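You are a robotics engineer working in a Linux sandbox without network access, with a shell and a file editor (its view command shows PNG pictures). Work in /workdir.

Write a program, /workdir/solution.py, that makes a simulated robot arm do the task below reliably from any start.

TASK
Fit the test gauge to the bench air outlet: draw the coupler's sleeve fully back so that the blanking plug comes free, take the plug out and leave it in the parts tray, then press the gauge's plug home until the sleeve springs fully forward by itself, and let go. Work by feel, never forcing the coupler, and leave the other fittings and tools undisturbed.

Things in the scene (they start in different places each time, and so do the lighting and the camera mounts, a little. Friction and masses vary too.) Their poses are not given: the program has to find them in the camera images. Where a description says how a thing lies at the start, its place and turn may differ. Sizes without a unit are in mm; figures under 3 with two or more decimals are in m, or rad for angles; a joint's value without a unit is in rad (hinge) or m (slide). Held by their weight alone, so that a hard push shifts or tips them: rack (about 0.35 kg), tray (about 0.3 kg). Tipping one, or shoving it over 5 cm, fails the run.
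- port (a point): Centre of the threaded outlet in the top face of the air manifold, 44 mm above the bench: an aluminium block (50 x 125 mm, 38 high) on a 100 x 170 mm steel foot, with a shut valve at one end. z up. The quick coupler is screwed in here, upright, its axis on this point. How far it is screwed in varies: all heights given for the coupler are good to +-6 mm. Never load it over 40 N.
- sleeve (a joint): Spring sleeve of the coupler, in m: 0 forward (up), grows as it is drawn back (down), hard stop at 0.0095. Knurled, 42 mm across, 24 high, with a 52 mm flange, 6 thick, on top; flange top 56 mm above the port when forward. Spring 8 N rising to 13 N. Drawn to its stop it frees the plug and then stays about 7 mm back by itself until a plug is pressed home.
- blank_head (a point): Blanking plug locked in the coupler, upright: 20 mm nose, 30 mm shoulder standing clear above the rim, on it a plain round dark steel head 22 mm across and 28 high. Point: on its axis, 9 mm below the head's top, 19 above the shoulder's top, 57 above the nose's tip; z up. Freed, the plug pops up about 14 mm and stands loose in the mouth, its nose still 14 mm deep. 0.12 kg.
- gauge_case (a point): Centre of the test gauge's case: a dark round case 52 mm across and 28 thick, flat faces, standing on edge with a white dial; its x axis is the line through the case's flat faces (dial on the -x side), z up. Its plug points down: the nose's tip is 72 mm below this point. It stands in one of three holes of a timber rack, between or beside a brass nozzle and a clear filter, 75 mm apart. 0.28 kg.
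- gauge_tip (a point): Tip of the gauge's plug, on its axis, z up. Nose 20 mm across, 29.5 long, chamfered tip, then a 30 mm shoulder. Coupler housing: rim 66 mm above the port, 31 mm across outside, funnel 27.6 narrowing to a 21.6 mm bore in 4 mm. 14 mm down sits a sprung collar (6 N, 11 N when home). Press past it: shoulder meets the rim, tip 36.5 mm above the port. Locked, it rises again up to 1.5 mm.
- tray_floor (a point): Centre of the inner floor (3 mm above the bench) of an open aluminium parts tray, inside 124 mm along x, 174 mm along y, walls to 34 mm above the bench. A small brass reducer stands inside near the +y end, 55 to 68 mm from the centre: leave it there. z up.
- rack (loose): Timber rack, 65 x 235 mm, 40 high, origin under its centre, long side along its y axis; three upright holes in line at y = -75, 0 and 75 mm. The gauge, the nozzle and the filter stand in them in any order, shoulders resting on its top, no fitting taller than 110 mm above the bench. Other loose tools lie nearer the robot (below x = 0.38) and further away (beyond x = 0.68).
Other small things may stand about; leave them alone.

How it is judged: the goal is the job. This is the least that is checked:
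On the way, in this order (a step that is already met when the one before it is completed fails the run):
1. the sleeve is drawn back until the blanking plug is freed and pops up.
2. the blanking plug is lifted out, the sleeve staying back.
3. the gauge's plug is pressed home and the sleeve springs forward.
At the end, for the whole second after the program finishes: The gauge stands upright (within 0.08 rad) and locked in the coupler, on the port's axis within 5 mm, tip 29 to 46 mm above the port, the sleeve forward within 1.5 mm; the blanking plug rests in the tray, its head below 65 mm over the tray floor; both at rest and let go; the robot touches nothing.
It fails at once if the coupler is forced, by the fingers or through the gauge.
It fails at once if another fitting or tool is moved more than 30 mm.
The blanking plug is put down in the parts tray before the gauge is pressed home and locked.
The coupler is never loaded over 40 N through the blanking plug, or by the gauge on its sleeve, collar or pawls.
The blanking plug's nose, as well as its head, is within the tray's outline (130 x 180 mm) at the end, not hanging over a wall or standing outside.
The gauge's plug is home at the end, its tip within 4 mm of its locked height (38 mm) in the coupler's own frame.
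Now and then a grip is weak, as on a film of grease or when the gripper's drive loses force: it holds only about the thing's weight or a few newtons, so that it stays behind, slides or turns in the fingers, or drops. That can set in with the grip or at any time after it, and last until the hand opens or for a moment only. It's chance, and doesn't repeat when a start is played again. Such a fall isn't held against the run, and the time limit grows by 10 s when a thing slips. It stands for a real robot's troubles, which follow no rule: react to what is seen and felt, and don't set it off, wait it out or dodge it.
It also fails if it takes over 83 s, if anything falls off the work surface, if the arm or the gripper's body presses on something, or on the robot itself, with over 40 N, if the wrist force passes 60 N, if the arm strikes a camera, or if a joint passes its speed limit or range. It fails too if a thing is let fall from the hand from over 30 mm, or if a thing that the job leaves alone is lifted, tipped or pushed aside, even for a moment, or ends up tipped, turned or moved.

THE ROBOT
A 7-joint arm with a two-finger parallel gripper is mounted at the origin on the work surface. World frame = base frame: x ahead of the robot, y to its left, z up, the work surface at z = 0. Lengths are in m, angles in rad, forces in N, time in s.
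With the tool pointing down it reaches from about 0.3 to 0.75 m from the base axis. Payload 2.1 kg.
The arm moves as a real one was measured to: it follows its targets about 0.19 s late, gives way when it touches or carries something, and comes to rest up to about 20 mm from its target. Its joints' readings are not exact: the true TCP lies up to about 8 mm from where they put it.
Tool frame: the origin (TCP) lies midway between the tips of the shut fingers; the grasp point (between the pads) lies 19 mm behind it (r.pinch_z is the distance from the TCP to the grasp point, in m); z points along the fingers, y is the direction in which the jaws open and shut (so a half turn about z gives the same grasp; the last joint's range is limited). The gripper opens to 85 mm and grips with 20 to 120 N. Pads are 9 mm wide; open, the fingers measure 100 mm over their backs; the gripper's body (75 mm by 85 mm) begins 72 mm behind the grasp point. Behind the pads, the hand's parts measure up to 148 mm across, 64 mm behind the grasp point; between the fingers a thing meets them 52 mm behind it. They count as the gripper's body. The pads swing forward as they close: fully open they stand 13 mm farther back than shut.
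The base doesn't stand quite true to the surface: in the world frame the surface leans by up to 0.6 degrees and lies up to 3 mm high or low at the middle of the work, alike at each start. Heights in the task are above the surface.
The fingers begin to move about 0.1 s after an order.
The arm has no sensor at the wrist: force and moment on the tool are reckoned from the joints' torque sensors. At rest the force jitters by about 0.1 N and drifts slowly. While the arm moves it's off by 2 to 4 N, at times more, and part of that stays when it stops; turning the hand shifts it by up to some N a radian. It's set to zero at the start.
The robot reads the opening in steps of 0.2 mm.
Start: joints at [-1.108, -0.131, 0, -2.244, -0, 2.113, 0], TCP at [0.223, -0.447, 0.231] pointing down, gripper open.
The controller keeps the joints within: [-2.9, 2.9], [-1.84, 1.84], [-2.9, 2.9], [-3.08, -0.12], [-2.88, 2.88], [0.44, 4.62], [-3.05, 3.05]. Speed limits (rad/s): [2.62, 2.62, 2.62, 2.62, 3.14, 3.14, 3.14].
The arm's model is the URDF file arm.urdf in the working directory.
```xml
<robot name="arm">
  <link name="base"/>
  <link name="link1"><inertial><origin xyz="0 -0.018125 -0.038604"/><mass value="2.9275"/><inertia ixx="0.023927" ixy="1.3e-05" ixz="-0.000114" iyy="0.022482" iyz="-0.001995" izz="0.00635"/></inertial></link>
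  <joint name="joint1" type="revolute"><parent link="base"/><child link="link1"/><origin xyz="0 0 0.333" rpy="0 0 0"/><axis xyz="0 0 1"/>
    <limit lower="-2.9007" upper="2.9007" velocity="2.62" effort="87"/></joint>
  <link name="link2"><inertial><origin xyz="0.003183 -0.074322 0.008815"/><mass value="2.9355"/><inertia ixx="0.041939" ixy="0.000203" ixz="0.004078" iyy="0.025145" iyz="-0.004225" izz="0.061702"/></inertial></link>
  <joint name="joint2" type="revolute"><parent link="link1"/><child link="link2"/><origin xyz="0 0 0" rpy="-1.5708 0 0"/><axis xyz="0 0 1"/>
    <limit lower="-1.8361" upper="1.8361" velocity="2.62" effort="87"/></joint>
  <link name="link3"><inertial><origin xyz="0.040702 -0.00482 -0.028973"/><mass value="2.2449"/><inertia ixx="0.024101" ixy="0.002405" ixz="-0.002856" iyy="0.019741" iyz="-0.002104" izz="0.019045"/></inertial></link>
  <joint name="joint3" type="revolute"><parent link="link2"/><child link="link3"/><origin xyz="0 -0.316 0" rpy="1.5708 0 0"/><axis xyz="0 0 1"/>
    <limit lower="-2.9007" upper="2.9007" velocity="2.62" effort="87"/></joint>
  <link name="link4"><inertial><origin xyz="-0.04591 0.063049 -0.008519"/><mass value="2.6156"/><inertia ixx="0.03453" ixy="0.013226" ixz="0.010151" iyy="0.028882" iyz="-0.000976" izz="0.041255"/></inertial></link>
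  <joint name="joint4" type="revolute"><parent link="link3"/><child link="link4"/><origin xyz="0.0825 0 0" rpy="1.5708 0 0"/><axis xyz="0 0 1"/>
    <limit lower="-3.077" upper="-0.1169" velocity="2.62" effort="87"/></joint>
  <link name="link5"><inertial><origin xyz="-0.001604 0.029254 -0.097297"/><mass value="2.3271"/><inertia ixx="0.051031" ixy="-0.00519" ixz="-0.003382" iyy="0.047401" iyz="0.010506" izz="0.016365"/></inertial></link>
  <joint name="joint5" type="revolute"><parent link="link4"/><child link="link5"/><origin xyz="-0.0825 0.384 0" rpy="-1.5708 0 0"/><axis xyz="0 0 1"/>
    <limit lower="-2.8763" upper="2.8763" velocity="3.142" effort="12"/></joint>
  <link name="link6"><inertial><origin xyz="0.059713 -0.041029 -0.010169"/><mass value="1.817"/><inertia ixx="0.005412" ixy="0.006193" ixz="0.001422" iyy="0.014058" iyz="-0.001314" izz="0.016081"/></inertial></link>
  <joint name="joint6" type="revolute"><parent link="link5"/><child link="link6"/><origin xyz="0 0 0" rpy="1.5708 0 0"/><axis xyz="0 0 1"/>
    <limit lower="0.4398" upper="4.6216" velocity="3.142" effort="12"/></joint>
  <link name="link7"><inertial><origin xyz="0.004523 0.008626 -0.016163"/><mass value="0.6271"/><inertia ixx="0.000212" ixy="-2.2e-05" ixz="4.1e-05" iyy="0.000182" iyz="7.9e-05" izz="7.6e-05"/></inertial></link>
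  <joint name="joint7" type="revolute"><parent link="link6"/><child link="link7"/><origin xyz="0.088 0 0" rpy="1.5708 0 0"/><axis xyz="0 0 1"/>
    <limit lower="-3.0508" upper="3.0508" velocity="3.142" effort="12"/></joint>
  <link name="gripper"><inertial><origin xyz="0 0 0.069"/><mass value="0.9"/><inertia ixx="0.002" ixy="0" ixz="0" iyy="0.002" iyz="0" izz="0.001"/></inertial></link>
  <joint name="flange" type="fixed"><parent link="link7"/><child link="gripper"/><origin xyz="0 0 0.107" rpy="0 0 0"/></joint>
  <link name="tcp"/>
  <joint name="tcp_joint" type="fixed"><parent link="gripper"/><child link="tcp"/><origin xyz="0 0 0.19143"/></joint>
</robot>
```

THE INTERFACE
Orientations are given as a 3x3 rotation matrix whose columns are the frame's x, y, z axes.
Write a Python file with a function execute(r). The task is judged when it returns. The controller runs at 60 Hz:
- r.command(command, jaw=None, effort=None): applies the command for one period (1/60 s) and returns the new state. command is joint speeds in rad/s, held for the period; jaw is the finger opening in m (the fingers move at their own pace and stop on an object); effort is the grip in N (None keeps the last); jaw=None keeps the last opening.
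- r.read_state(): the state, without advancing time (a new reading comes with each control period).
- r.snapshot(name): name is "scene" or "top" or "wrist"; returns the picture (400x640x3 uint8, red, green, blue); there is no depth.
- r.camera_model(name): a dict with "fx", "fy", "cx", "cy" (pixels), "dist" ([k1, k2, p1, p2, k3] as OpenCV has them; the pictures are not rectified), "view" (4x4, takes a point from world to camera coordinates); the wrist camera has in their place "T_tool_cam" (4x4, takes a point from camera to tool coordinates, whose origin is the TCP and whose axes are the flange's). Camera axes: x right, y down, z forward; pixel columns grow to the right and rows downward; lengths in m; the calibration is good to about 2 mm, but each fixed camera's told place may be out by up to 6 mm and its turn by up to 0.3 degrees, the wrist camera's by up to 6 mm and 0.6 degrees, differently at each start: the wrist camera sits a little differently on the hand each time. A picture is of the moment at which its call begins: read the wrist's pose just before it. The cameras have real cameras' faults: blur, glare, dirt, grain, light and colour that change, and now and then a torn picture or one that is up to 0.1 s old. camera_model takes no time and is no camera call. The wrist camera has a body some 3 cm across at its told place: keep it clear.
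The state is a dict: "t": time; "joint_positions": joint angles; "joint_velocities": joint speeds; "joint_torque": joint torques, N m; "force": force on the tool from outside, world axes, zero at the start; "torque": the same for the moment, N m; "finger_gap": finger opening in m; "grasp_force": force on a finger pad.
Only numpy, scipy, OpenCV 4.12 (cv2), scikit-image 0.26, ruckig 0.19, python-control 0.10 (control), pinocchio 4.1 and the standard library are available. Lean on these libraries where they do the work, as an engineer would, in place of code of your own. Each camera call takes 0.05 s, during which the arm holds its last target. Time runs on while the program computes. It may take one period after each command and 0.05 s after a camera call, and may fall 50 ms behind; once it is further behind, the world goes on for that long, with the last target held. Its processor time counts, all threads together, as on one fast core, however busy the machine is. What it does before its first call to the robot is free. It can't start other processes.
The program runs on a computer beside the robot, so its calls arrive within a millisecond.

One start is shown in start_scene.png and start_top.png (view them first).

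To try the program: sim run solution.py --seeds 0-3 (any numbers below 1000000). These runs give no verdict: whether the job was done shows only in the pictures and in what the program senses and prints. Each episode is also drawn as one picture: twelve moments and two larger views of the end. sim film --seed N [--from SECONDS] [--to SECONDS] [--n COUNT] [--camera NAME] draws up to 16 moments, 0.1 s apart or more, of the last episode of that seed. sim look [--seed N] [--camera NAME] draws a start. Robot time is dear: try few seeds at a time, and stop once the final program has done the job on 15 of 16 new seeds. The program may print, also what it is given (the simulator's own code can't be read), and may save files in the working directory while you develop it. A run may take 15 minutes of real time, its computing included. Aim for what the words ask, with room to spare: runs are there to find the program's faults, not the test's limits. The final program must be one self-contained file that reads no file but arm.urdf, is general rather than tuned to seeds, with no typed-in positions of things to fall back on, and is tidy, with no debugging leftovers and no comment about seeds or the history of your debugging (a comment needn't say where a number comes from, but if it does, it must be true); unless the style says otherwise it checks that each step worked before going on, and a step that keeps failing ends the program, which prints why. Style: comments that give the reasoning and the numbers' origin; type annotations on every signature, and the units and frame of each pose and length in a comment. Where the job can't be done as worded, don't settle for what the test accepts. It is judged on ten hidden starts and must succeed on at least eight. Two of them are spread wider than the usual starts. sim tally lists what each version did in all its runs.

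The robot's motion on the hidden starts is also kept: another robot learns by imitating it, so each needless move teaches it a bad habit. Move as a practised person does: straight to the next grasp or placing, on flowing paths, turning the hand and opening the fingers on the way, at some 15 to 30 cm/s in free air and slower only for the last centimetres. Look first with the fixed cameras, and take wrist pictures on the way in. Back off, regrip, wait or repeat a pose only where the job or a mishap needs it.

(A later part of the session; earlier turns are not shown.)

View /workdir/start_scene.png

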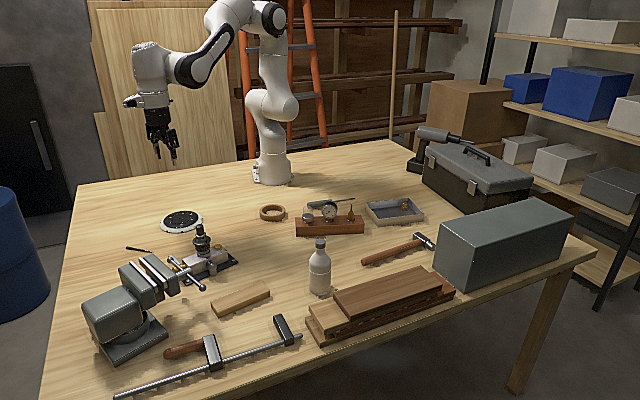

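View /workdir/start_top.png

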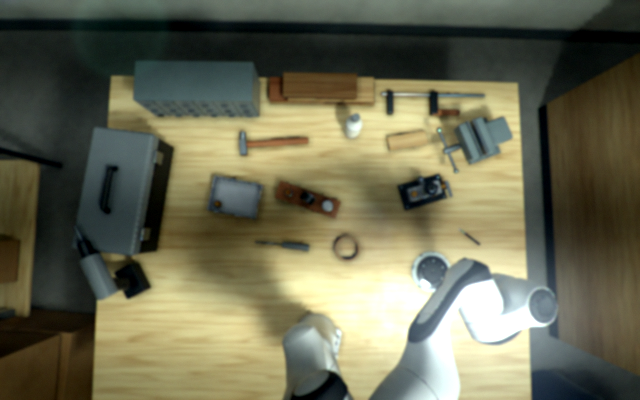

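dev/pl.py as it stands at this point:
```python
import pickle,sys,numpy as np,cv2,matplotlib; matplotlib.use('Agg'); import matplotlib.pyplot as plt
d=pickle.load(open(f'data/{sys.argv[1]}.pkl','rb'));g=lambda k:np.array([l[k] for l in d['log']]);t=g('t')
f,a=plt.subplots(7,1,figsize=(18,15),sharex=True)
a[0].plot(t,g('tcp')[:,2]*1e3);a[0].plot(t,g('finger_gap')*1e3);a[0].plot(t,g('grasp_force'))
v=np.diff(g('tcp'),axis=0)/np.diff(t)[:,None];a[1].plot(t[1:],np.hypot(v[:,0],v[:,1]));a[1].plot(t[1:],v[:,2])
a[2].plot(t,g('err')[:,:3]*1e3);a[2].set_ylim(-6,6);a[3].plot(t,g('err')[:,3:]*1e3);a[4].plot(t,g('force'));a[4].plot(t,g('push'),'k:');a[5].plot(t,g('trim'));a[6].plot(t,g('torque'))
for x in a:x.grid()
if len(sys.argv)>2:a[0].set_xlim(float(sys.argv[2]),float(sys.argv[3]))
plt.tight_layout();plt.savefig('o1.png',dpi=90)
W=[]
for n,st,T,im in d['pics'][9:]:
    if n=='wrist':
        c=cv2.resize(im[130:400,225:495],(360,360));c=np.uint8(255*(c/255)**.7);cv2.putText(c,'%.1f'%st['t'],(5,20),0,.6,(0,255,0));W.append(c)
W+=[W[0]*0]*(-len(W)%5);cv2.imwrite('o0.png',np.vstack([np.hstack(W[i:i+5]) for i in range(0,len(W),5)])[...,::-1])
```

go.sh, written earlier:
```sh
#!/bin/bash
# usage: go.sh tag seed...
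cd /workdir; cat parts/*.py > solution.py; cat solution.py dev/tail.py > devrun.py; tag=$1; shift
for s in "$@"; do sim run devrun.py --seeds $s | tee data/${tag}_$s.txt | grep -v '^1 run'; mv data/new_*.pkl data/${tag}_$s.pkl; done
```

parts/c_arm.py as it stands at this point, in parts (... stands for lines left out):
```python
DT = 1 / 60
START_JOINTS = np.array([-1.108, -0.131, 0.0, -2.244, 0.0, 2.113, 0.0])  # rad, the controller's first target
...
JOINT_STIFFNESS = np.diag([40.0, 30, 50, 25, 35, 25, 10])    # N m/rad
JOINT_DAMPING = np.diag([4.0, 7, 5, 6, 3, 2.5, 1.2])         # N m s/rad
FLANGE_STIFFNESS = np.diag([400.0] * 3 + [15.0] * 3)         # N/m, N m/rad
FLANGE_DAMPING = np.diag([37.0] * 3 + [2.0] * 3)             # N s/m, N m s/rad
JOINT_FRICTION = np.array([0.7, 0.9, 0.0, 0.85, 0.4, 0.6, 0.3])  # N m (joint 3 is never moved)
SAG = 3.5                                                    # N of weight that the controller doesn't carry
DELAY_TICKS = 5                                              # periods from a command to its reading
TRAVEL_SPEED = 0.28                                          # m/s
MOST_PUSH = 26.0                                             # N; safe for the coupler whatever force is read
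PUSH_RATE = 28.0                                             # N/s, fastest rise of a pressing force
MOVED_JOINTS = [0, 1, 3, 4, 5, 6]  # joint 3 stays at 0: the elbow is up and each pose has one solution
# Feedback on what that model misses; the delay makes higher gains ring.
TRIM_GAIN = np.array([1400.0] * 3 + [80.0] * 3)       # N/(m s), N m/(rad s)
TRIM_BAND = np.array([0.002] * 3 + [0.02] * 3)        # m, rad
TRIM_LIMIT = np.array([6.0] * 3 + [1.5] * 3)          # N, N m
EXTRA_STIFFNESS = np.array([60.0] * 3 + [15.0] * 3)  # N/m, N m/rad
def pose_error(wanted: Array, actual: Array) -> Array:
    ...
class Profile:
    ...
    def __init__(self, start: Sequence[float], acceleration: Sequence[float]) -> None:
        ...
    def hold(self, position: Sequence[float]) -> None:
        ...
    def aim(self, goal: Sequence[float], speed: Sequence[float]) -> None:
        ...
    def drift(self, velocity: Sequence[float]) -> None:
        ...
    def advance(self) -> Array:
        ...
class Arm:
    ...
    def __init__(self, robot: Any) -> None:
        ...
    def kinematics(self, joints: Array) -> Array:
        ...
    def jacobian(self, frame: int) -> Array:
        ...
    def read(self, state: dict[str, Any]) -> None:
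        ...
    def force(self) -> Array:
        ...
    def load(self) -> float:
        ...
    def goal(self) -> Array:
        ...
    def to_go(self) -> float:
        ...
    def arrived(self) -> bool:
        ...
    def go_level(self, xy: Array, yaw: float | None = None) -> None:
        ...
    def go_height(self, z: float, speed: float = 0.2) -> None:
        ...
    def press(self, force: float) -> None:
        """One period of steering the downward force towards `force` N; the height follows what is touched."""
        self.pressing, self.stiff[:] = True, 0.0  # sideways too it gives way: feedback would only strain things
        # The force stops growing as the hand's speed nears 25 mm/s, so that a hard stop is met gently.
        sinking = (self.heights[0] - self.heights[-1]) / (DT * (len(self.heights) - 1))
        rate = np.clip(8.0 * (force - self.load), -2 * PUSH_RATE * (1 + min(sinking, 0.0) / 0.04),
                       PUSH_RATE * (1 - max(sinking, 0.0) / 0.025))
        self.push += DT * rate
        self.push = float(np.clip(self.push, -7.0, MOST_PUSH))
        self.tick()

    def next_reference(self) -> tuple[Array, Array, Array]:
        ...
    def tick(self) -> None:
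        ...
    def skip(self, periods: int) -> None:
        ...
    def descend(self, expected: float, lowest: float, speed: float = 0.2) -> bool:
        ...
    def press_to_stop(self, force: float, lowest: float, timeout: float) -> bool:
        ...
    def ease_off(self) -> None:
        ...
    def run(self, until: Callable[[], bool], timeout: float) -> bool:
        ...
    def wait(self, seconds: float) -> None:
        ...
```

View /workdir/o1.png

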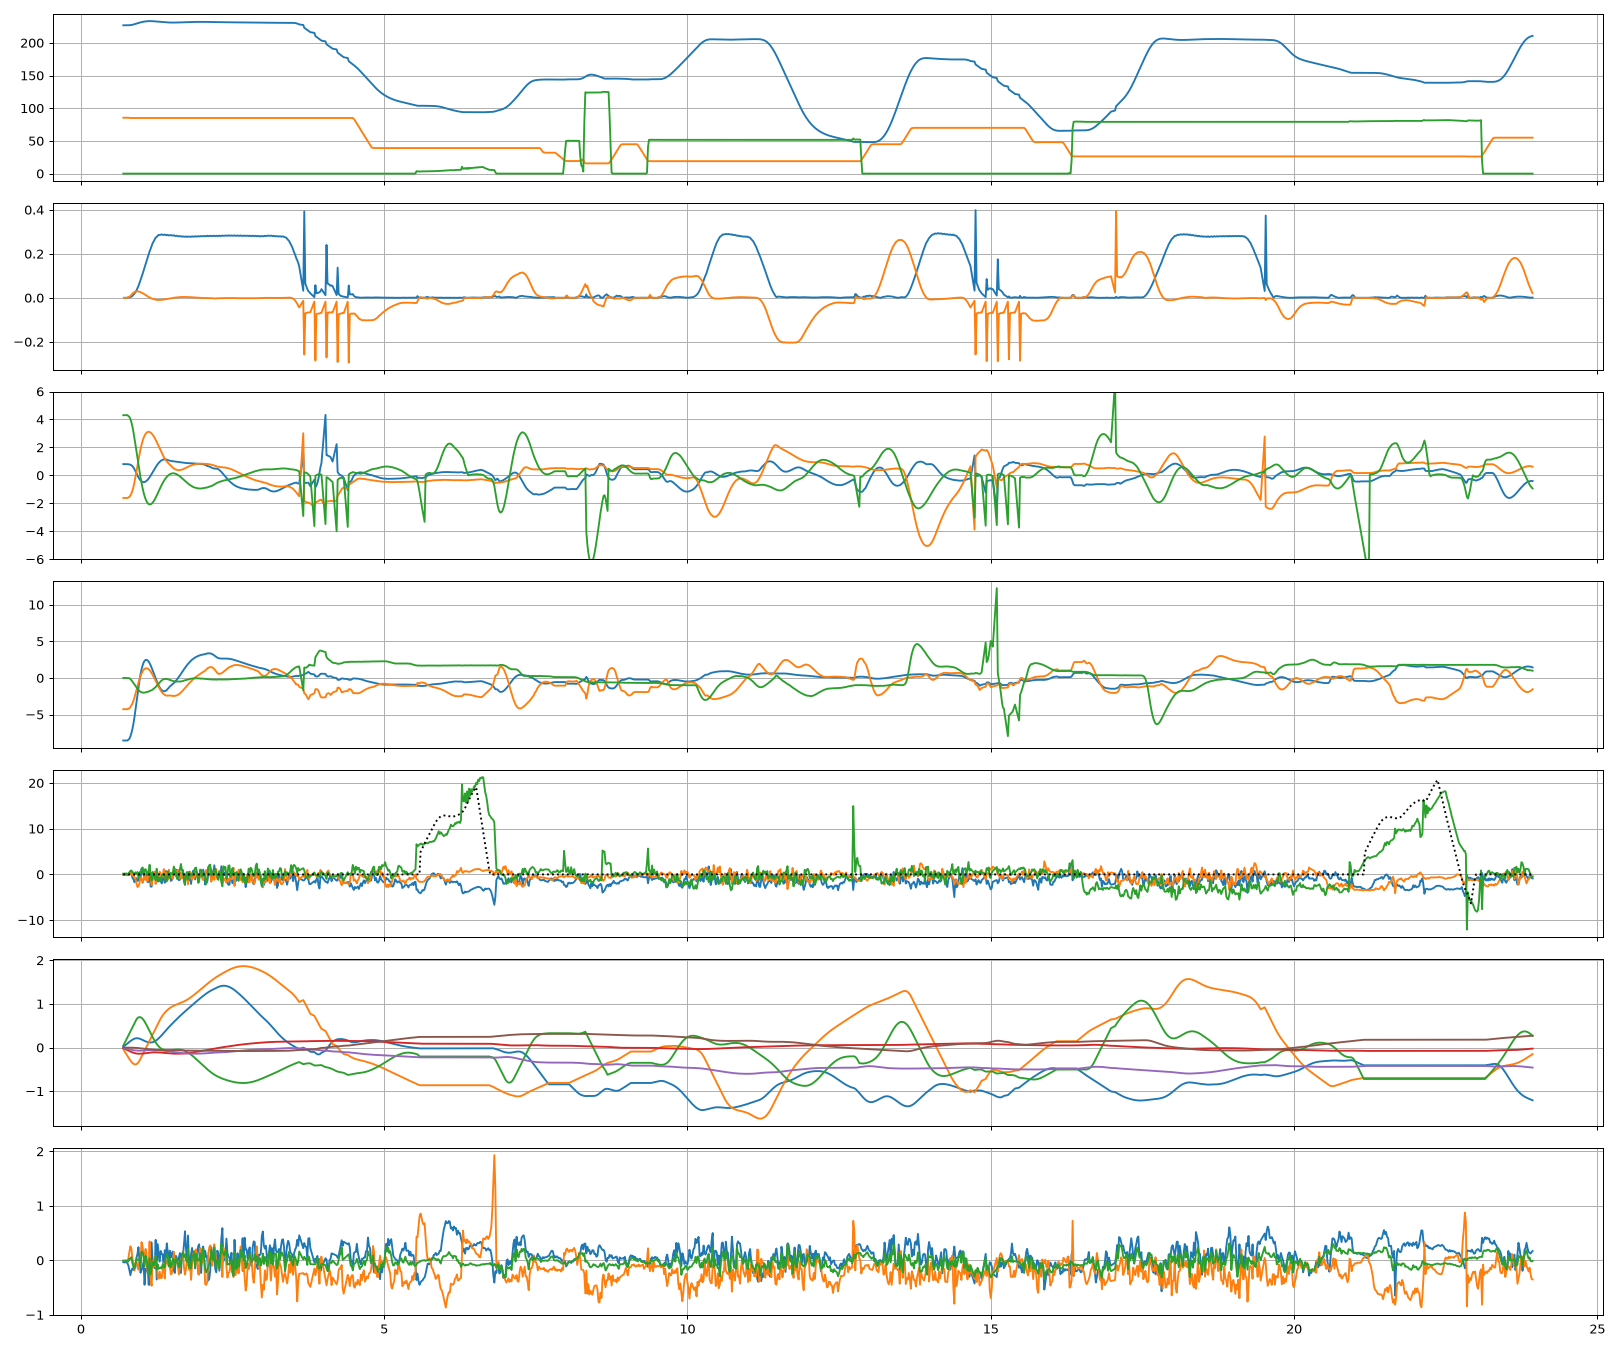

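```bash
cd /workdir; cat data/c_114.txt | grep "see\|flange\|cal\|picture"; python dev/pl.py c_114 4 26
```

View /workdir/o1.png

View /workdir/o0.png

```text
seed 114: ran (27.44 s, 0.34 s of it while the program computed)
      0.0 s  cal [ 3.1 -1.2  3.8]
      4.2 s  see 0.61 [592.5 335.8 100.    0. ] tcp [575.8 351.7 228.1]
      4.4 s  see 0.63 [592.8 336.5 100.    0. ] tcp [580.9 361.1 215.3]
      4.6 s  see 0.62 [592.3 336.3 100.    0. ] tcp [584.3 350.9 202.2]
      4.8 s  see 0.60 [592.3 336.8 100.    0. ] tcp [588.6 338.1 189.1]
      5.0 s  see 0.60 [591.5 337.  100.    0. ] tcp [592.4 336.5 176.8]
      7.2 s  flange [590.7 339.6 110.8   0. ]
     14.8 s  see 0.77 [445.4 -51.2  82.5  62. ] tcp [441.7 -62.5 171.2]
     15.0 s  see 0.77 [445.9 -51.2  82.5  54.5] tcp [441.5 -51.8 158.5]
     15.2 s  see 0.78 [446.1 -51.1  82.5  54.5] tcp [443.  -52.1 145.5]
     15.4 s  see 0.82 [446.4 -51.1  82.5  54.5] tcp [444.7 -51.9 132.3]
     15.5 s  see 0.81 [446.6 -50.8  82.5  54.5] tcp [446.5 -50.4 119.3]
seed 114 drawn, picture: /workdir/pics/film_56_114.png
```

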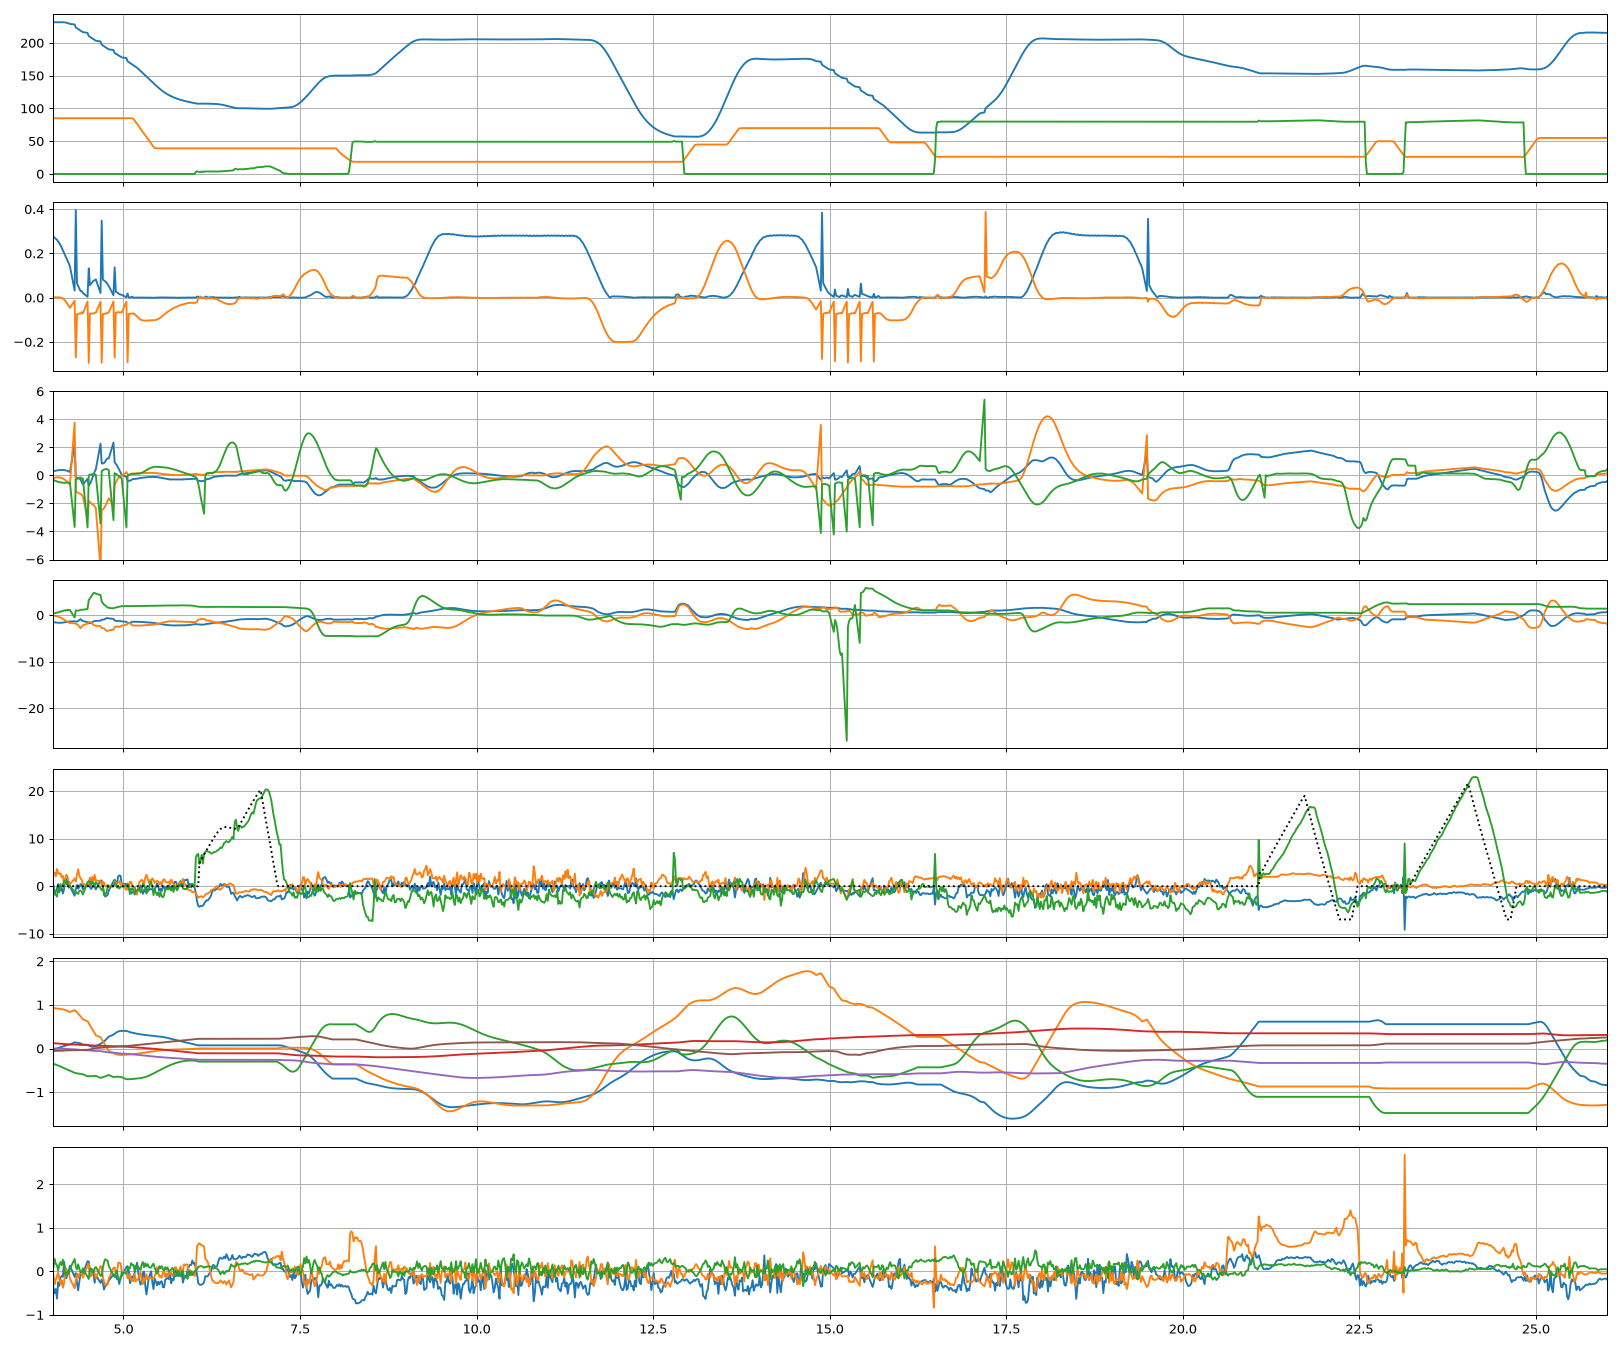

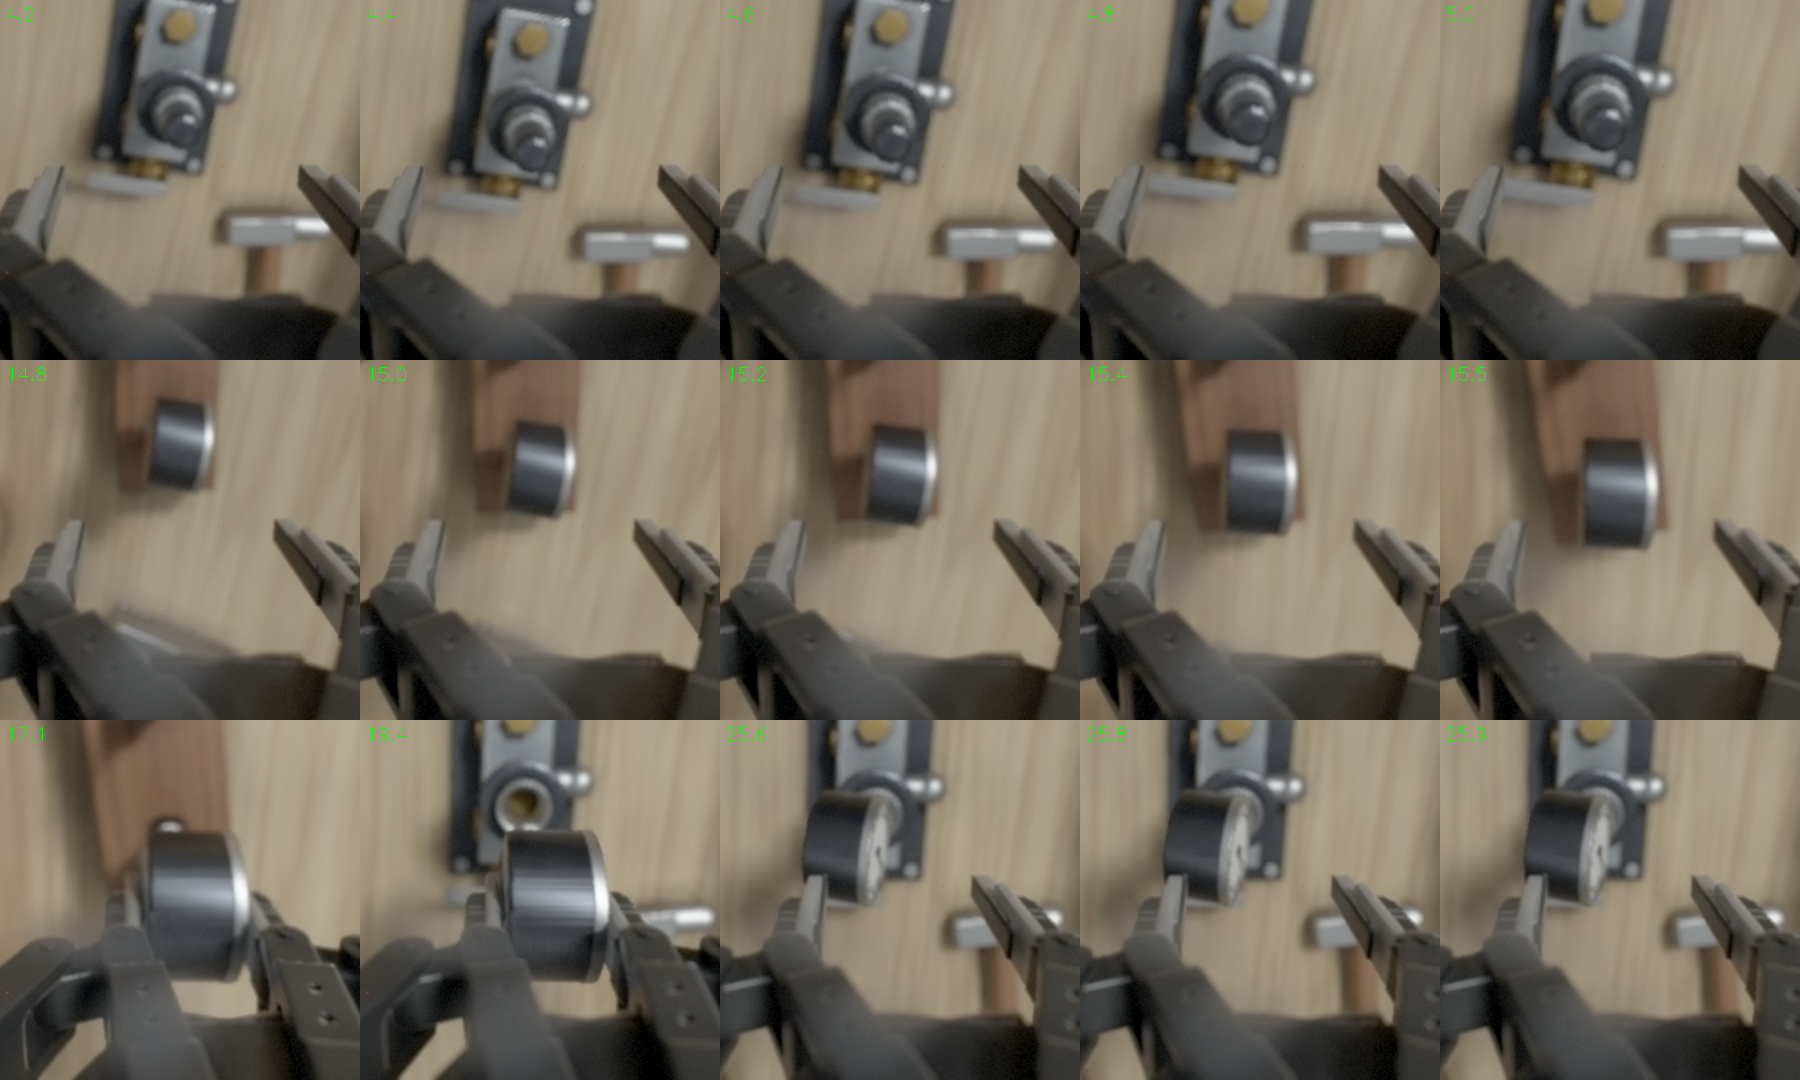

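```bash
cd /workdir; sim film --seed 114 --from 6.0 --to 8.8 --n 12 --camera wrist; python - <<'E'
import pickle,glob,numpy as np,matplotlib; matplotlib.use('Agg'); import matplotlib.pyplot as plt
F=sorted(glob.glob('data/c_*.pkl'))+['data/b_%d.pkl'%s for s in(101,102,104,105,107,109)]
f,A=plt.subplots(4,3,figsize=(20,15))
for n,a in zip(F,A.ravel()):
    L=pickle.load(open(n,'rb'))['log'];i=next(i for i,l in enumerate(L) if l['grasp_force']>1);L=L[i-5:i+100];g=lambda k:np.array([l[k] for l in L]);t=g('t')
    a.plot(t,(g('tcp')[5,2]-g('tcp')[:,2])*1e3,'k.-');a.plot(t,g('force'));a.plot(t,g('grasp_force'),'r');a.plot(t,g('push'),'k:');a.set_ylim(-8,26);a.grid();a.set_title(n)
plt.tight_layout();plt.savefig('o1.png',dpi=90)
E
```

View /workdir/o1.png

```text
picture: /workdir/pics/part_1_114.png
```

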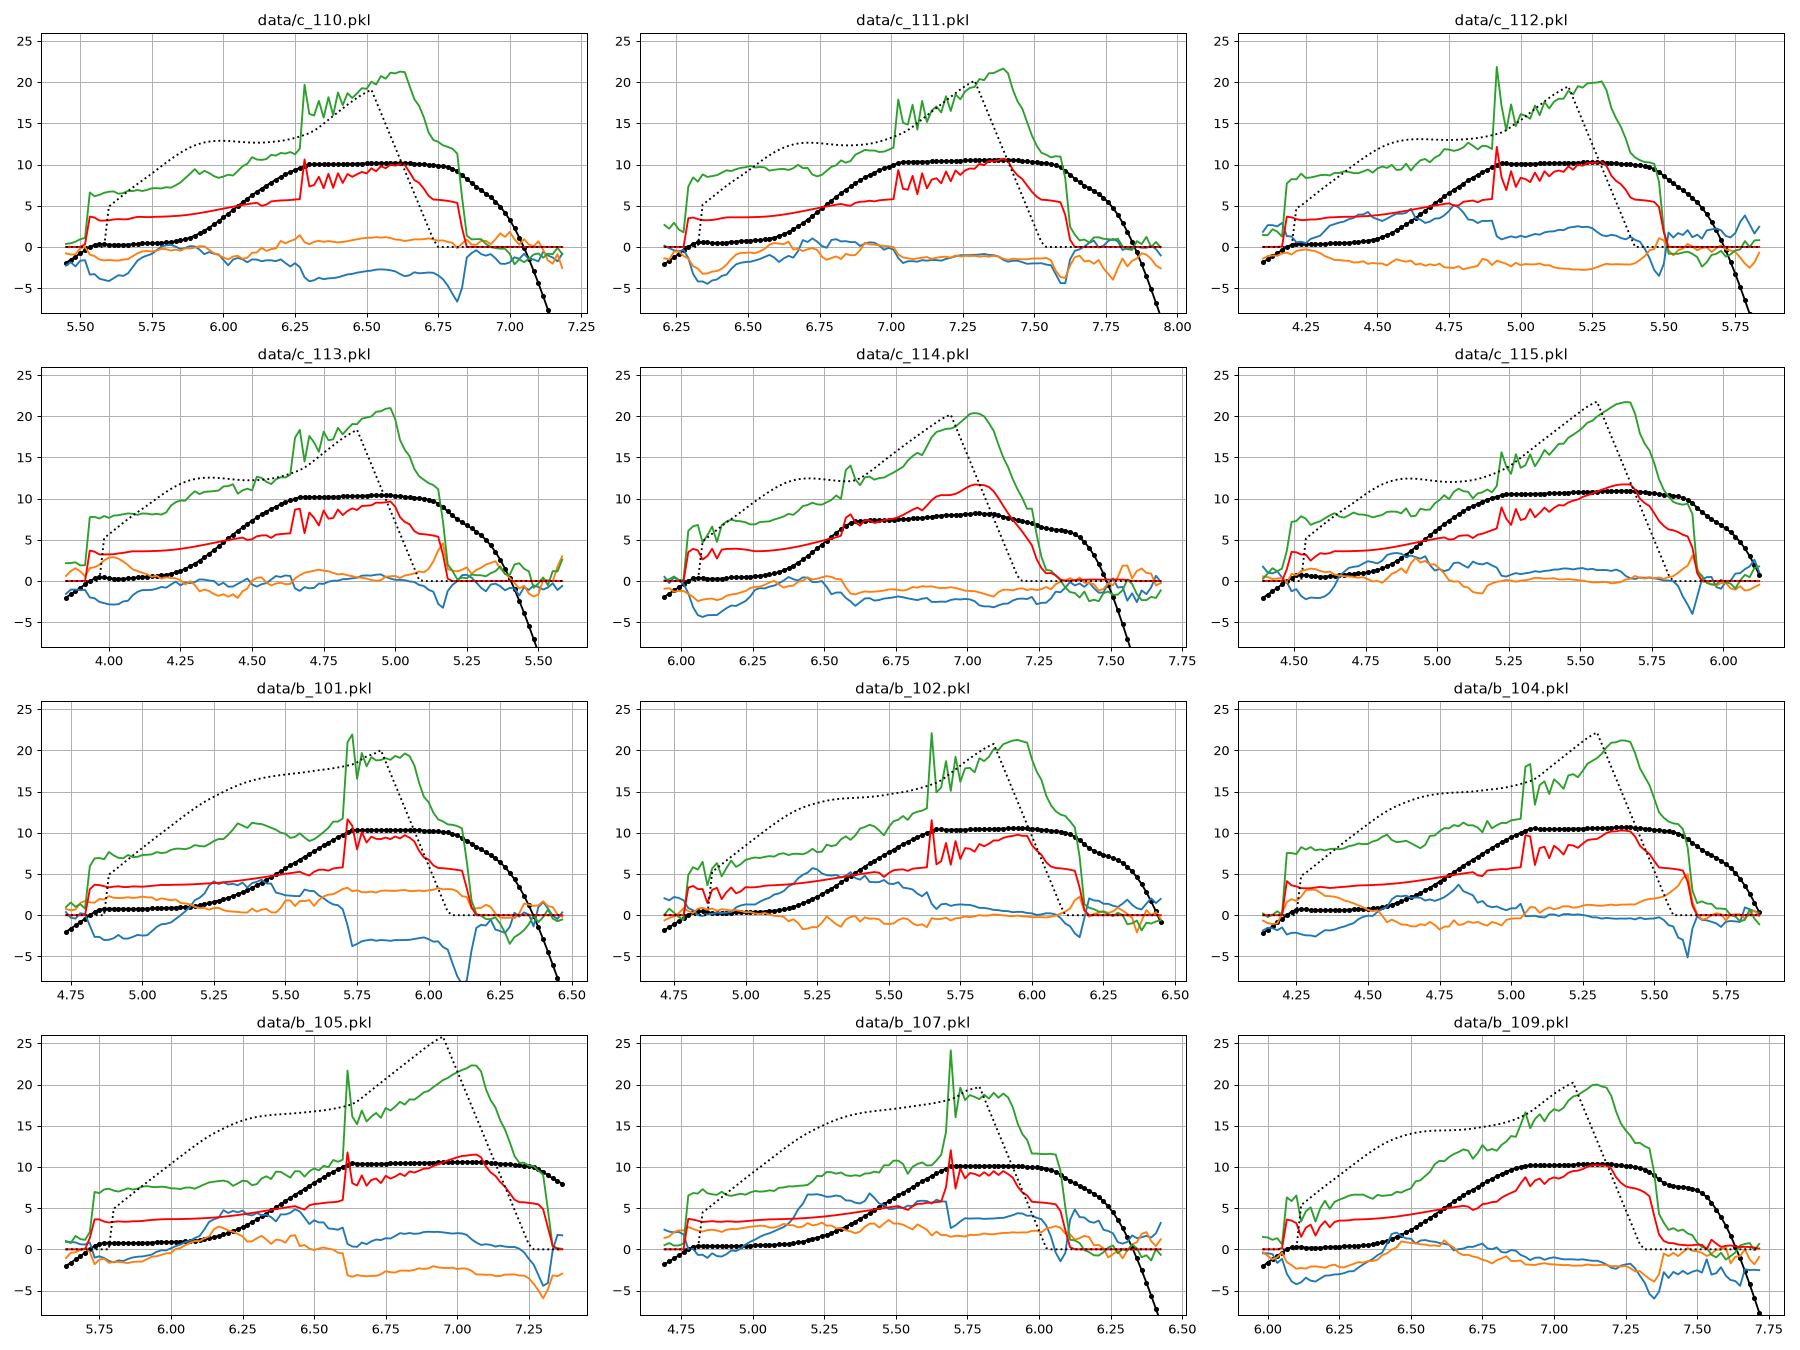

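View /workdir/pics/part_1_114.png

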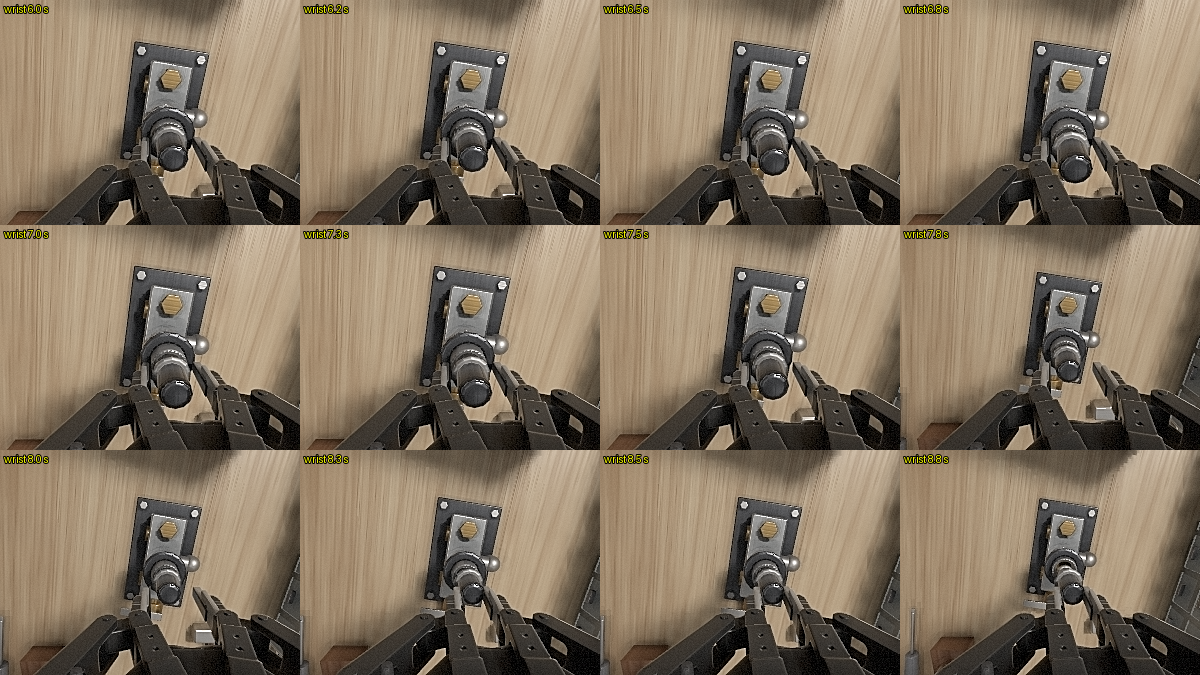

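```bash
cd /workdir; cat > dev/exp4_tail.py <<'E'

MOST_PUSH=32.0
def _ex(r):
    j=Job(r);arm=j.arm;p=Arm.press_to_stop
    def pts(s,f,low,to):
        top=s.tcp[2];p(s,f,low,to)
        for F in (20,23,26,29):
            for i in range(36):
                s.press(F)
                if i%6==5: print(F,'%.2f %.1f %.1f'%((top-s.tcp[2])*1e3,s.load,s.state['grasp_force']))
            if top-s.tcp[2]>.0098: break
        return True
    Arm.press_to_stop=pts
    j.draw_sleeve();arm.go_height(arm.tcp[2]+.012,.03)
    for i in range(40):
        arm.tick()
        if i%3==0: print('%.2f %.1f'%(arm.tcp[2]*1e3,arm.state['grasp_force']))
E
EXTRA=dev/exp4_tail.py ./go.sh e4 114 | grep -v " see "
```

```text
seed 114: ran (9.78 s, 0.25 s of it while the program computed)
  peaks (forces smoothed over 0.04 s; joint_speed as a share of its limit): {'wrist_N': 20.34, 'joint_speed': 0.37}
  printed:
      0.0 s  cal [ 3.1 -1.2  3.8]
    20 10.10 20.6 16.1
    20 10.09 20.9 15.8
    20 10.10 20.9 15.8
    20 10.09 20.9 16.0
    20 10.08 20.9 15.8
    20 10.04 20.3 15.6
      7.8 s  sleeve drawn back 10.0 mm to its stop
      7.8 s  flange [591.  339.  108.4   0. ]
    98.15 12.9
    99.21 8.7
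    99.61 3.5
    99.84 0.8
    100.31 0.3
    100.84 0.4
    101.48 0.0
    102.47 0.6
    103.34 0.4
    104.36 0.4
    105.47 0.4
    106.33 0.4
    106.85 0.7
    107.15 0.8
seed 114 drawn, picture: /workdir/pics/film_58_114.png
```

```bash
cd /workdir; sed -i 's|max(sinking, 0.0) / 0.025)|max(sinking, 0.0) / PRESS_SPEED)|; s|^PUSH_RATE = |PRESS_SPEED = 0.025                                          # m/s, fastest sinking while pressing\nPUSH_RATE = |' parts/c_arm.py
cat > dev/exp4_tail.py <<'E'

MOST_PUSH=30.0
def _ex(r):
    global PRESS_SPEED
    j=Job(r);arm=j.arm;j.draw_sleeve();fz=j.flange[2]
    for k,sp in enumerate([.025,.012,.025,.006,.025,.012,.025,.018,.025,.012,.025,.018,.025,.012]):
        if arm.state['t']>75:break
        PRESS_SPEED=.03
        arm.go_level(j.flange[:2]);arm.go_height(fz+.07,.2);arm.run(lambda:arm.tcp[2]>fz+.064,2);arm.jaw=.008;arm.wait(.25)
        arm.descend(fz+.06,fz+.04,.05);z0=arm.tcp[2];arm.press_to_stop(16,fz+.035,2);z1=arm.tcp[2];arm.ease_off();arm.jaw=SLEEVE_GAP;arm.go_height(fz+.056);arm.wait(.35)
        arm.go_level(j.flange[:2]+np.random.uniform(-.002,.002,2));arm.descend(fz-.004,fz-.02,.15);top=arm.tcp[2];PRESS_SPEED=sp
        arm.press_to_stop(18,top-.015,4);print(sp,'head %.1f home %.1f top %.1f travel %.2f gf %.1f'%((z0-fz)*1e3,(z1-fz)*1e3,(top-fz)*1e3,(top-arm.tcp[2])*1e3,arm.state['grasp_force']))
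        if top-arm.tcp[2]<.009:
          for F in (20,24,28):
            for i in range(30):
                arm.press(F)
                if i%6==5: print('  ',F,'%.2f %.1f %.1f'%((top-arm.tcp[2])*1e3,arm.load,arm.state['grasp_force']))
            if top-arm.tcp[2]>.0098: break
        arm.ease_off()
E
EXTRA=dev/exp4_tail.py ./go.sh e4 114 | grep -v " see "
python - <<'E'
import pickle,glob,numpy as np
for n in sorted(glob.glob('data/[bc]_*.pkl')):
    L=pickle.load(open(n,'rb'))['log'];I=[i for i,l in enumerate(L) if l['grasp_force']>45]
    if not I: continue
    J=[i for i,l in enumerate(L) if l['grasp_force']>70 and l['finger_gap']>.024]
    print(n,round(min(l['load'] for l in L[I[0]+14:I[0]+55]),1),round(min(l['load'] for l in L[J[0]+14:J[0]+55]),1),end=' | ')
E
```

```text
seed 114: ran (79.42 s, 0.27 s of it while the program computed)
  peaks (forces smoothed over 0.04 s; joint_speed as a share of its limit): {'wrist_N': 36.14, 'joint_speed': 0.37}
  printed:
      0.0 s  cal [ 3.  -1.2  3.8]
      7.2 s  sleeve drawn back 10.1 mm to its stop
      7.2 s  flange [591.1 338.8 108.3   0. ]
    0.025 head 62.0 home 46.0 top -1.1 travel 10.04 gf 13.2
    0.012 head 61.9 home 46.0 top -1.1 travel 7.47 gf 9.5
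       20 7.67 20.2 10.7
       20 7.71 21.3 10.8
       20 7.70 21.2 10.9
       20 7.69 21.3 10.9
       20 7.69 21.3 10.9
       24 7.67 21.2 10.9
       24 7.68 21.0 10.9
       24 7.85 21.8 11.5
       24 8.11 24.1 12.8
       24 8.19 25.3 13.2
       28 8.19 25.4 13.2
       28 8.44 26.5 14.4
       28 8.61 28.4 15.3
       28 8.65 29.4 15.6
       28 8.65 29.6 15.6
    0.025 head 55.5 home 46.0 top -1.1 travel 7.73 gf 12.0
       20 7.76 21.1 12.3
       20 7.76 21.2 12.3
       20 7.76 21.3 12.4
       20 7.75 21.4 12.4
       20 7.69 20.9 12.1
       24 7.63 19.9 11.8
       24 7.68 19.7 11.9
       24 7.88 21.1 12.8
       24 8.16 23.7 14.4
       24 8.29 25.4 15.2
       28 8.30 25.7 15.2
       28 8.51 26.8 16.4
       28 8.67 28.6 17.2
       28 8.72 29.7 17.4
       28 8.71 29.6 17.5
    0.006 head 55.6 home 45.9 top -1.1 travel 7.67 gf 11.7
       20 7.68 20.6 12.0
       20 7.67 20.3 11.8
       20 7.66 20.1 11.8
       20 7.66 20.1 11.8
       20 7.65 20.0 11.8
       24 7.64 20.0 11.7
       24 7.70 20.2 11.9
       24 7.90 21.5 12.8
       24 8.10 23.5 13.9
       24 8.23 25.0 14.6
       28 8.25 25.4 14.6
       28 8.51 27.0 16.1
       28 8.65 29.0 16.9
       28 8.67 29.5 17.0
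       28 8.67 29.6 17.0
    0.025 head 55.5 home 46.0 top -1.1 travel 7.72 gf 10.9
       20 7.96 20.4 12.1
       20 8.00 21.3 12.3
       20 7.99 21.4 12.4
       20 7.98 21.4 12.4
       20 7.98 21.4 12.5
       24 7.92 20.7 12.2
       24 7.94 20.6 12.3
       24 8.17 21.6 13.1
       24 8.46 24.9 14.6
       24 8.52 26.3 14.9
       28 8.51 26.5 15.0
       28 8.54 26.5 15.1
       28 8.68 27.2 15.8
       28 10.47 30.4 22.8
       28 10.47 31.2 20.9
    0.012 head 62.1 home 46.0 top -1.1 travel 10.02 gf 13.7
    0.025 head 62.0 home 46.0 top -1.2 travel 9.98 gf 15.2
    0.018 head 62.0 home 46.0 top -1.0 travel 10.12 gf 12.7
    0.025 head 62.1 home 46.0 top -1.2 travel 9.88 gf 8.5
    0.012 head 62.1 home 45.9 top -1.2 travel 9.93 gf 9.8
    0.025 head 62.1 home 46.0 top -1.1 travel 9.97 gf 10.1
    0.018 head 62.0 home 45.8 top -1.1 travel 9.88 gf 7.4
seed 114 drawn, picture: /workdir/pics/film_59_114.png
data/b_101.pkl -1.9 -3.2 | data/b_102.pkl -2.5 -3.2 | data/b_103.pkl -1.3 -0.8 | data/b_104.pkl -1.1 -2.5 | data/b_105.pkl -2.0 -3.4 | data/b_106.pkl -1.3 -0.9 | data/b_107.pkl -2.5 -2.6 | data/b_108.pkl -3.7 -1.2 | data/b_109.pkl -3.4 -2.4 | data/b_5.pkl -1.3 -1.6 | data/b_8.pkl -0.9 -0.5 | data/c_110.pkl -1.3 -2.5 | data/c_111.pkl -0.7 -0.5 | data/c_112.pkl -0.8 -1.0 | data/c_113.pkl -1.2 -1.3 | data/c_114.pkl -4.4 -1.3 | data/c_115.pkl -0.9 -2.9 |
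```

```bash
cd /workdir; cat > dev/exp4_tail.py <<'E'

def _ex(r):
    global PRESS_SPEED
    j=Job(r);arm=j.arm;j.draw_sleeve();fz=j.flange[2];jam=False
    while arm.state['t']<76:
        PRESS_SPEED=.04
        arm.go_level(j.flange[:2]);arm.go_height(fz+.068,.25);arm.run(lambda:arm.tcp[2]>fz+.052,2);arm.jaw=.008;arm.wait(.25)
        arm.descend(fz+.05,fz+.04,.05);arm.press_to_stop(14,fz+.035,2);arm.ease_off();arm.jaw=SLEEVE_GAP;arm.go_height(fz+.052);arm.wait(.25)
        arm.go_level(j.flange[:2]+np.random.uniform(-.001,.001,2));arm.descend(fz-.008,fz-.02,.15);top=arm.tcp[2];n=len(r.log)
        if jam:
            arm.press(18);arm.push=16.5
            for i in range(24): arm.tick()
        PRESS_SPEED=.025 if jam else .015
        arm.press_to_stop(18,top-.015,4);z=top-np.array([l['tcp'][2] for l in r.log[n:]]);k=np.argmax(z>.0063);F=np.convolve([l['force'][2] for l in r.log[n:]],np.ones(3)/3)
        print('fast' if jam else 'slow','v %.0f travel %.2f peak %.1f'%((z[k+1]-z[k-1])*3e4,(top-arm.tcp[2])*1e3,F.max()))
        jam=top-arm.tcp[2]<.009
        arm.ease_off()
E
EXTRA=dev/exp4_tail.py ./go.sh e4 114 | grep -v " see "
```

```text
seed 114: ran (81.53 s, 0.35 s of it while the program computed)
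  peaks (forces smoothed over 0.04 s; joint_speed as a share of its limit): {'wrist_N': 22.53, 'joint_speed': 0.37}
  printed:
      0.0 s  cal [ 3.1 -1.2  3.8]
      7.2 s  sleeve drawn back 10.1 mm to its stop
      7.2 s  flange [590.7 338.8 108.3   0. ]
    slow v 11 travel 10.01 peak 17.3
    slow v 11 travel 10.12 peak 21.4
    slow v 10 travel 9.83 peak 17.4
    slow v 13 travel 9.88 peak 17.9
    slow v 8 travel 9.99 peak 17.6
    slow v 7 travel 10.14 peak 19.9
    slow v 13 travel 9.92 peak 17.8
    slow v 8 travel 9.85 peak 17.1
    slow v 11 travel 9.89 peak 18.3
    slow v 10 travel 9.87 peak 18.1
    slow v 12 travel 9.99 peak 19.1
    slow v 7 travel 10.05 peak 17.3
    slow v 7 travel 9.85 peak 18.2
    slow v 8 travel 10.10 peak 20.4
    slow v 10 travel 10.09 peak 18.4
seed 114 drawn, picture: /workdir/pics/film_60_114.png
```

```bash
cd /workdir; cat > dev/exp4_tail.py <<'E'

def _ex(r):
    global PRESS_SPEED
    j=Job(r);arm=j.arm;PRESS_SPEED=.007;p=Arm.press_to_stop
    def pts(s,f,low,to):
        pts.top=s.tcp[2];pts.n=len(r.log);return p(s,f,low,6)
    Arm.press_to_stop=pts;j.draw_sleeve();Arm.press_to_stop=p;fz=pts.top+.0012
    def rep(tag,top,n):
        z=top-np.array([l['tcp'][2] for l in r.log[n:]]);k=np.argmax(z>.0063);F=np.convolve([l['force'][2] for l in r.log[n:]],np.ones(3)/3)
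        print(tag,'v %.0f travel %.2f peak %.1f'%((z[k+1]-z[k-1])*3e4,z.max()*1e3,F.max()));return z.max()<.009
    jam=rep('slow',pts.top,pts.n)
    for _ in range(3):
        if not jam: break
        PRESS_SPEED=.03
        arm.go_level(j.flange[:2]);arm.go_height(fz+.068,.25);arm.run(lambda:arm.tcp[2]>fz+.052,2);arm.jaw=.008;arm.wait(.25)
        arm.descend(fz+.05,fz+.04,.05);arm.press_to_stop(14,fz+.035,2);arm.ease_off();arm.jaw=SLEEVE_GAP;arm.go_height(fz+.052);arm.wait(.25)
        arm.descend(fz-.004,fz-.02,.15);top=arm.tcp[2];n=len(r.log)
        arm.press(18);arm.push=16.5
        for i in range(24): arm.tick()
        arm.press_to_stop(18,top-.015,4);jam=rep('fast',top,n);arm.ease_off()
E
EXTRA=dev/exp4_tail.py ./go.sh e4 114 113 104 1 115 | grep  "slow\|fast\|ran\|peaks"
```

```text
seed 114: ran (9.56 s, 0.24 s of it while the program computed)
  peaks (forces smoothed over 0.04 s; joint_speed as a share of its limit): {'wrist_N': 20.29, 'joint_speed': 0.37}
    slow v 7 travel 10.12 peak 18.9
seed 113: ran (7.39 s, 0.23 s of it while the program computed)
  peaks (forces smoothed over 0.04 s; joint_speed as a share of its limit): {'wrist_N': 19.24, 'joint_speed': 0.33}
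    slow v 10 travel 9.99 peak 21.6
seed 104: ran (7.65 s, 0.22 s of it while the program computed)
  peaks (forces smoothed over 0.04 s; joint_speed as a share of its limit): {'wrist_N': 19.34, 'joint_speed': 0.27}
    slow v 10 travel 9.92 peak 20.6
seed 1: ran (7.74 s, 0.21 s of it while the program computed)
  peaks (forces smoothed over 0.04 s; joint_speed as a share of its limit): {'wrist_N': 17.84, 'joint_speed': 0.33}
    slow v 5 travel 9.96 peak 18.6
seed 115: ran (8.03 s, 0.22 s of it while the program computed)
  peaks (forces smoothed over 0.04 s; joint_speed as a share of its limit): {'wrist_N': 19.3, 'joint_speed': 0.28}
    slow v 8 travel 10.08 peak 21.3
```

```bash
cd /workdir; cat > dev/exp5_tail.py <<'E'

def _ex(r):
    j=Job(r);arm=j.arm;L=_pk.load(open('/workdir/data/c_114.pkl','rb'))['log'];tg=START_JOINTS.copy();tp=L[0]['t']-DT;R=r.r
    for l in L:
        if l['t']>7.2: break
        for _ in range(round((l['t']-tp)*60)-1): R.command(np.zeros(7))
        s=R.command((l['target']-tg)*60,jaw=l['jaw'],effort=50);tg=l['target'];tp=l['t']
        if abs(l['t']-7.05)<.01: arm.read(s);print('replay',arm.tcp*1e3,l['tcp']*1e3);jam=arm.tcp[2]>.0988
        last=l
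    if not jam: return
    arm.read(s);arm.target=tg;arm.joints=s['joint_positions'].copy();arm.joints[2]=0;arm.trim=last['trim'];arm.jaw=SLEEVE_GAP
    yaw=np.arctan2(arm.pose[1,0],arm.pose[0,0]);arm.level.hold([*arm.tcp[:2],yaw]);arm.height.hold([arm.tcp[2]]);arm.history.extend([arm.pose]*5);arm.heights.extend([arm.tcp[2]]*4);arm.forces.extend([s['force']]*5)
    fz=.1085;xy=np.array([.5909,.339])
    def redraw(tag):
        arm.descend(fz-.004,fz-.02,.1);top=arm.tcp[2];arm.press_to_stop(18,top-.015,4);print(tag,'top %.1f stop %.1f'%((top-fz)*1e3,(arm.tcp[2]-fz)*1e3));ok=arm.tcp[2]-fz<-.0102;arm.ease_off();return ok
    def twist(dz,a):
        arm.go_level(xy);arm.go_height(fz+.032,.12);arm.run(lambda:arm.height.done,2);print(j.grip(.022,50));z=arm.tcp[2];arm.tare=float(arm.force[2]);arm.least_gap=0
        if dz: arm.press_to_stop(14,z-dz,2);print('pushed %.1f'%((z-arm.tcp[2])*1e3))
        arm.level.aim([*xy,arm.goal[2]+a],[1,1,1]);arm.run(lambda:arm.level.done,2);print(arm.state['torque']);arm.ease_off();j.open_to(SLEEVE_GAP);arm.wait(.2);arm.go_level(xy)
    for tag,f in _OPT:
        exec(f)
        if redraw(tag): break
_OPT=[('again','arm.go_height(fz+.003,.05);arm.wait(.6)'),('relock+twist','twist(.015,.3)'),('relock+twist','twist(.015,-.5)'),('relock+twist','twist(.015,.3)')]
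E
EXTRA=dev/exp5_tail.py ./go.sh e5 114
```

```text
seed 114: ran (10.57 s, 0.14 s of it while the program computed)
  peaks (forces smoothed over 0.04 s; joint_speed as a share of its limit): {'wrist_N': 20.29, 'joint_speed': 0.37}
  printed:
      0.0 s  cal [ 3.1 -1.2  3.8]
    replay [591.9 336.3  99.5] [591.9 336.3  99.4]
    replay [592.  336.4  99.5] [591.9 336.3  99.5]
    again top -8.0 stop -11.3
seed 114 drawn, picture: /workdir/pics/film_66_114.png
```

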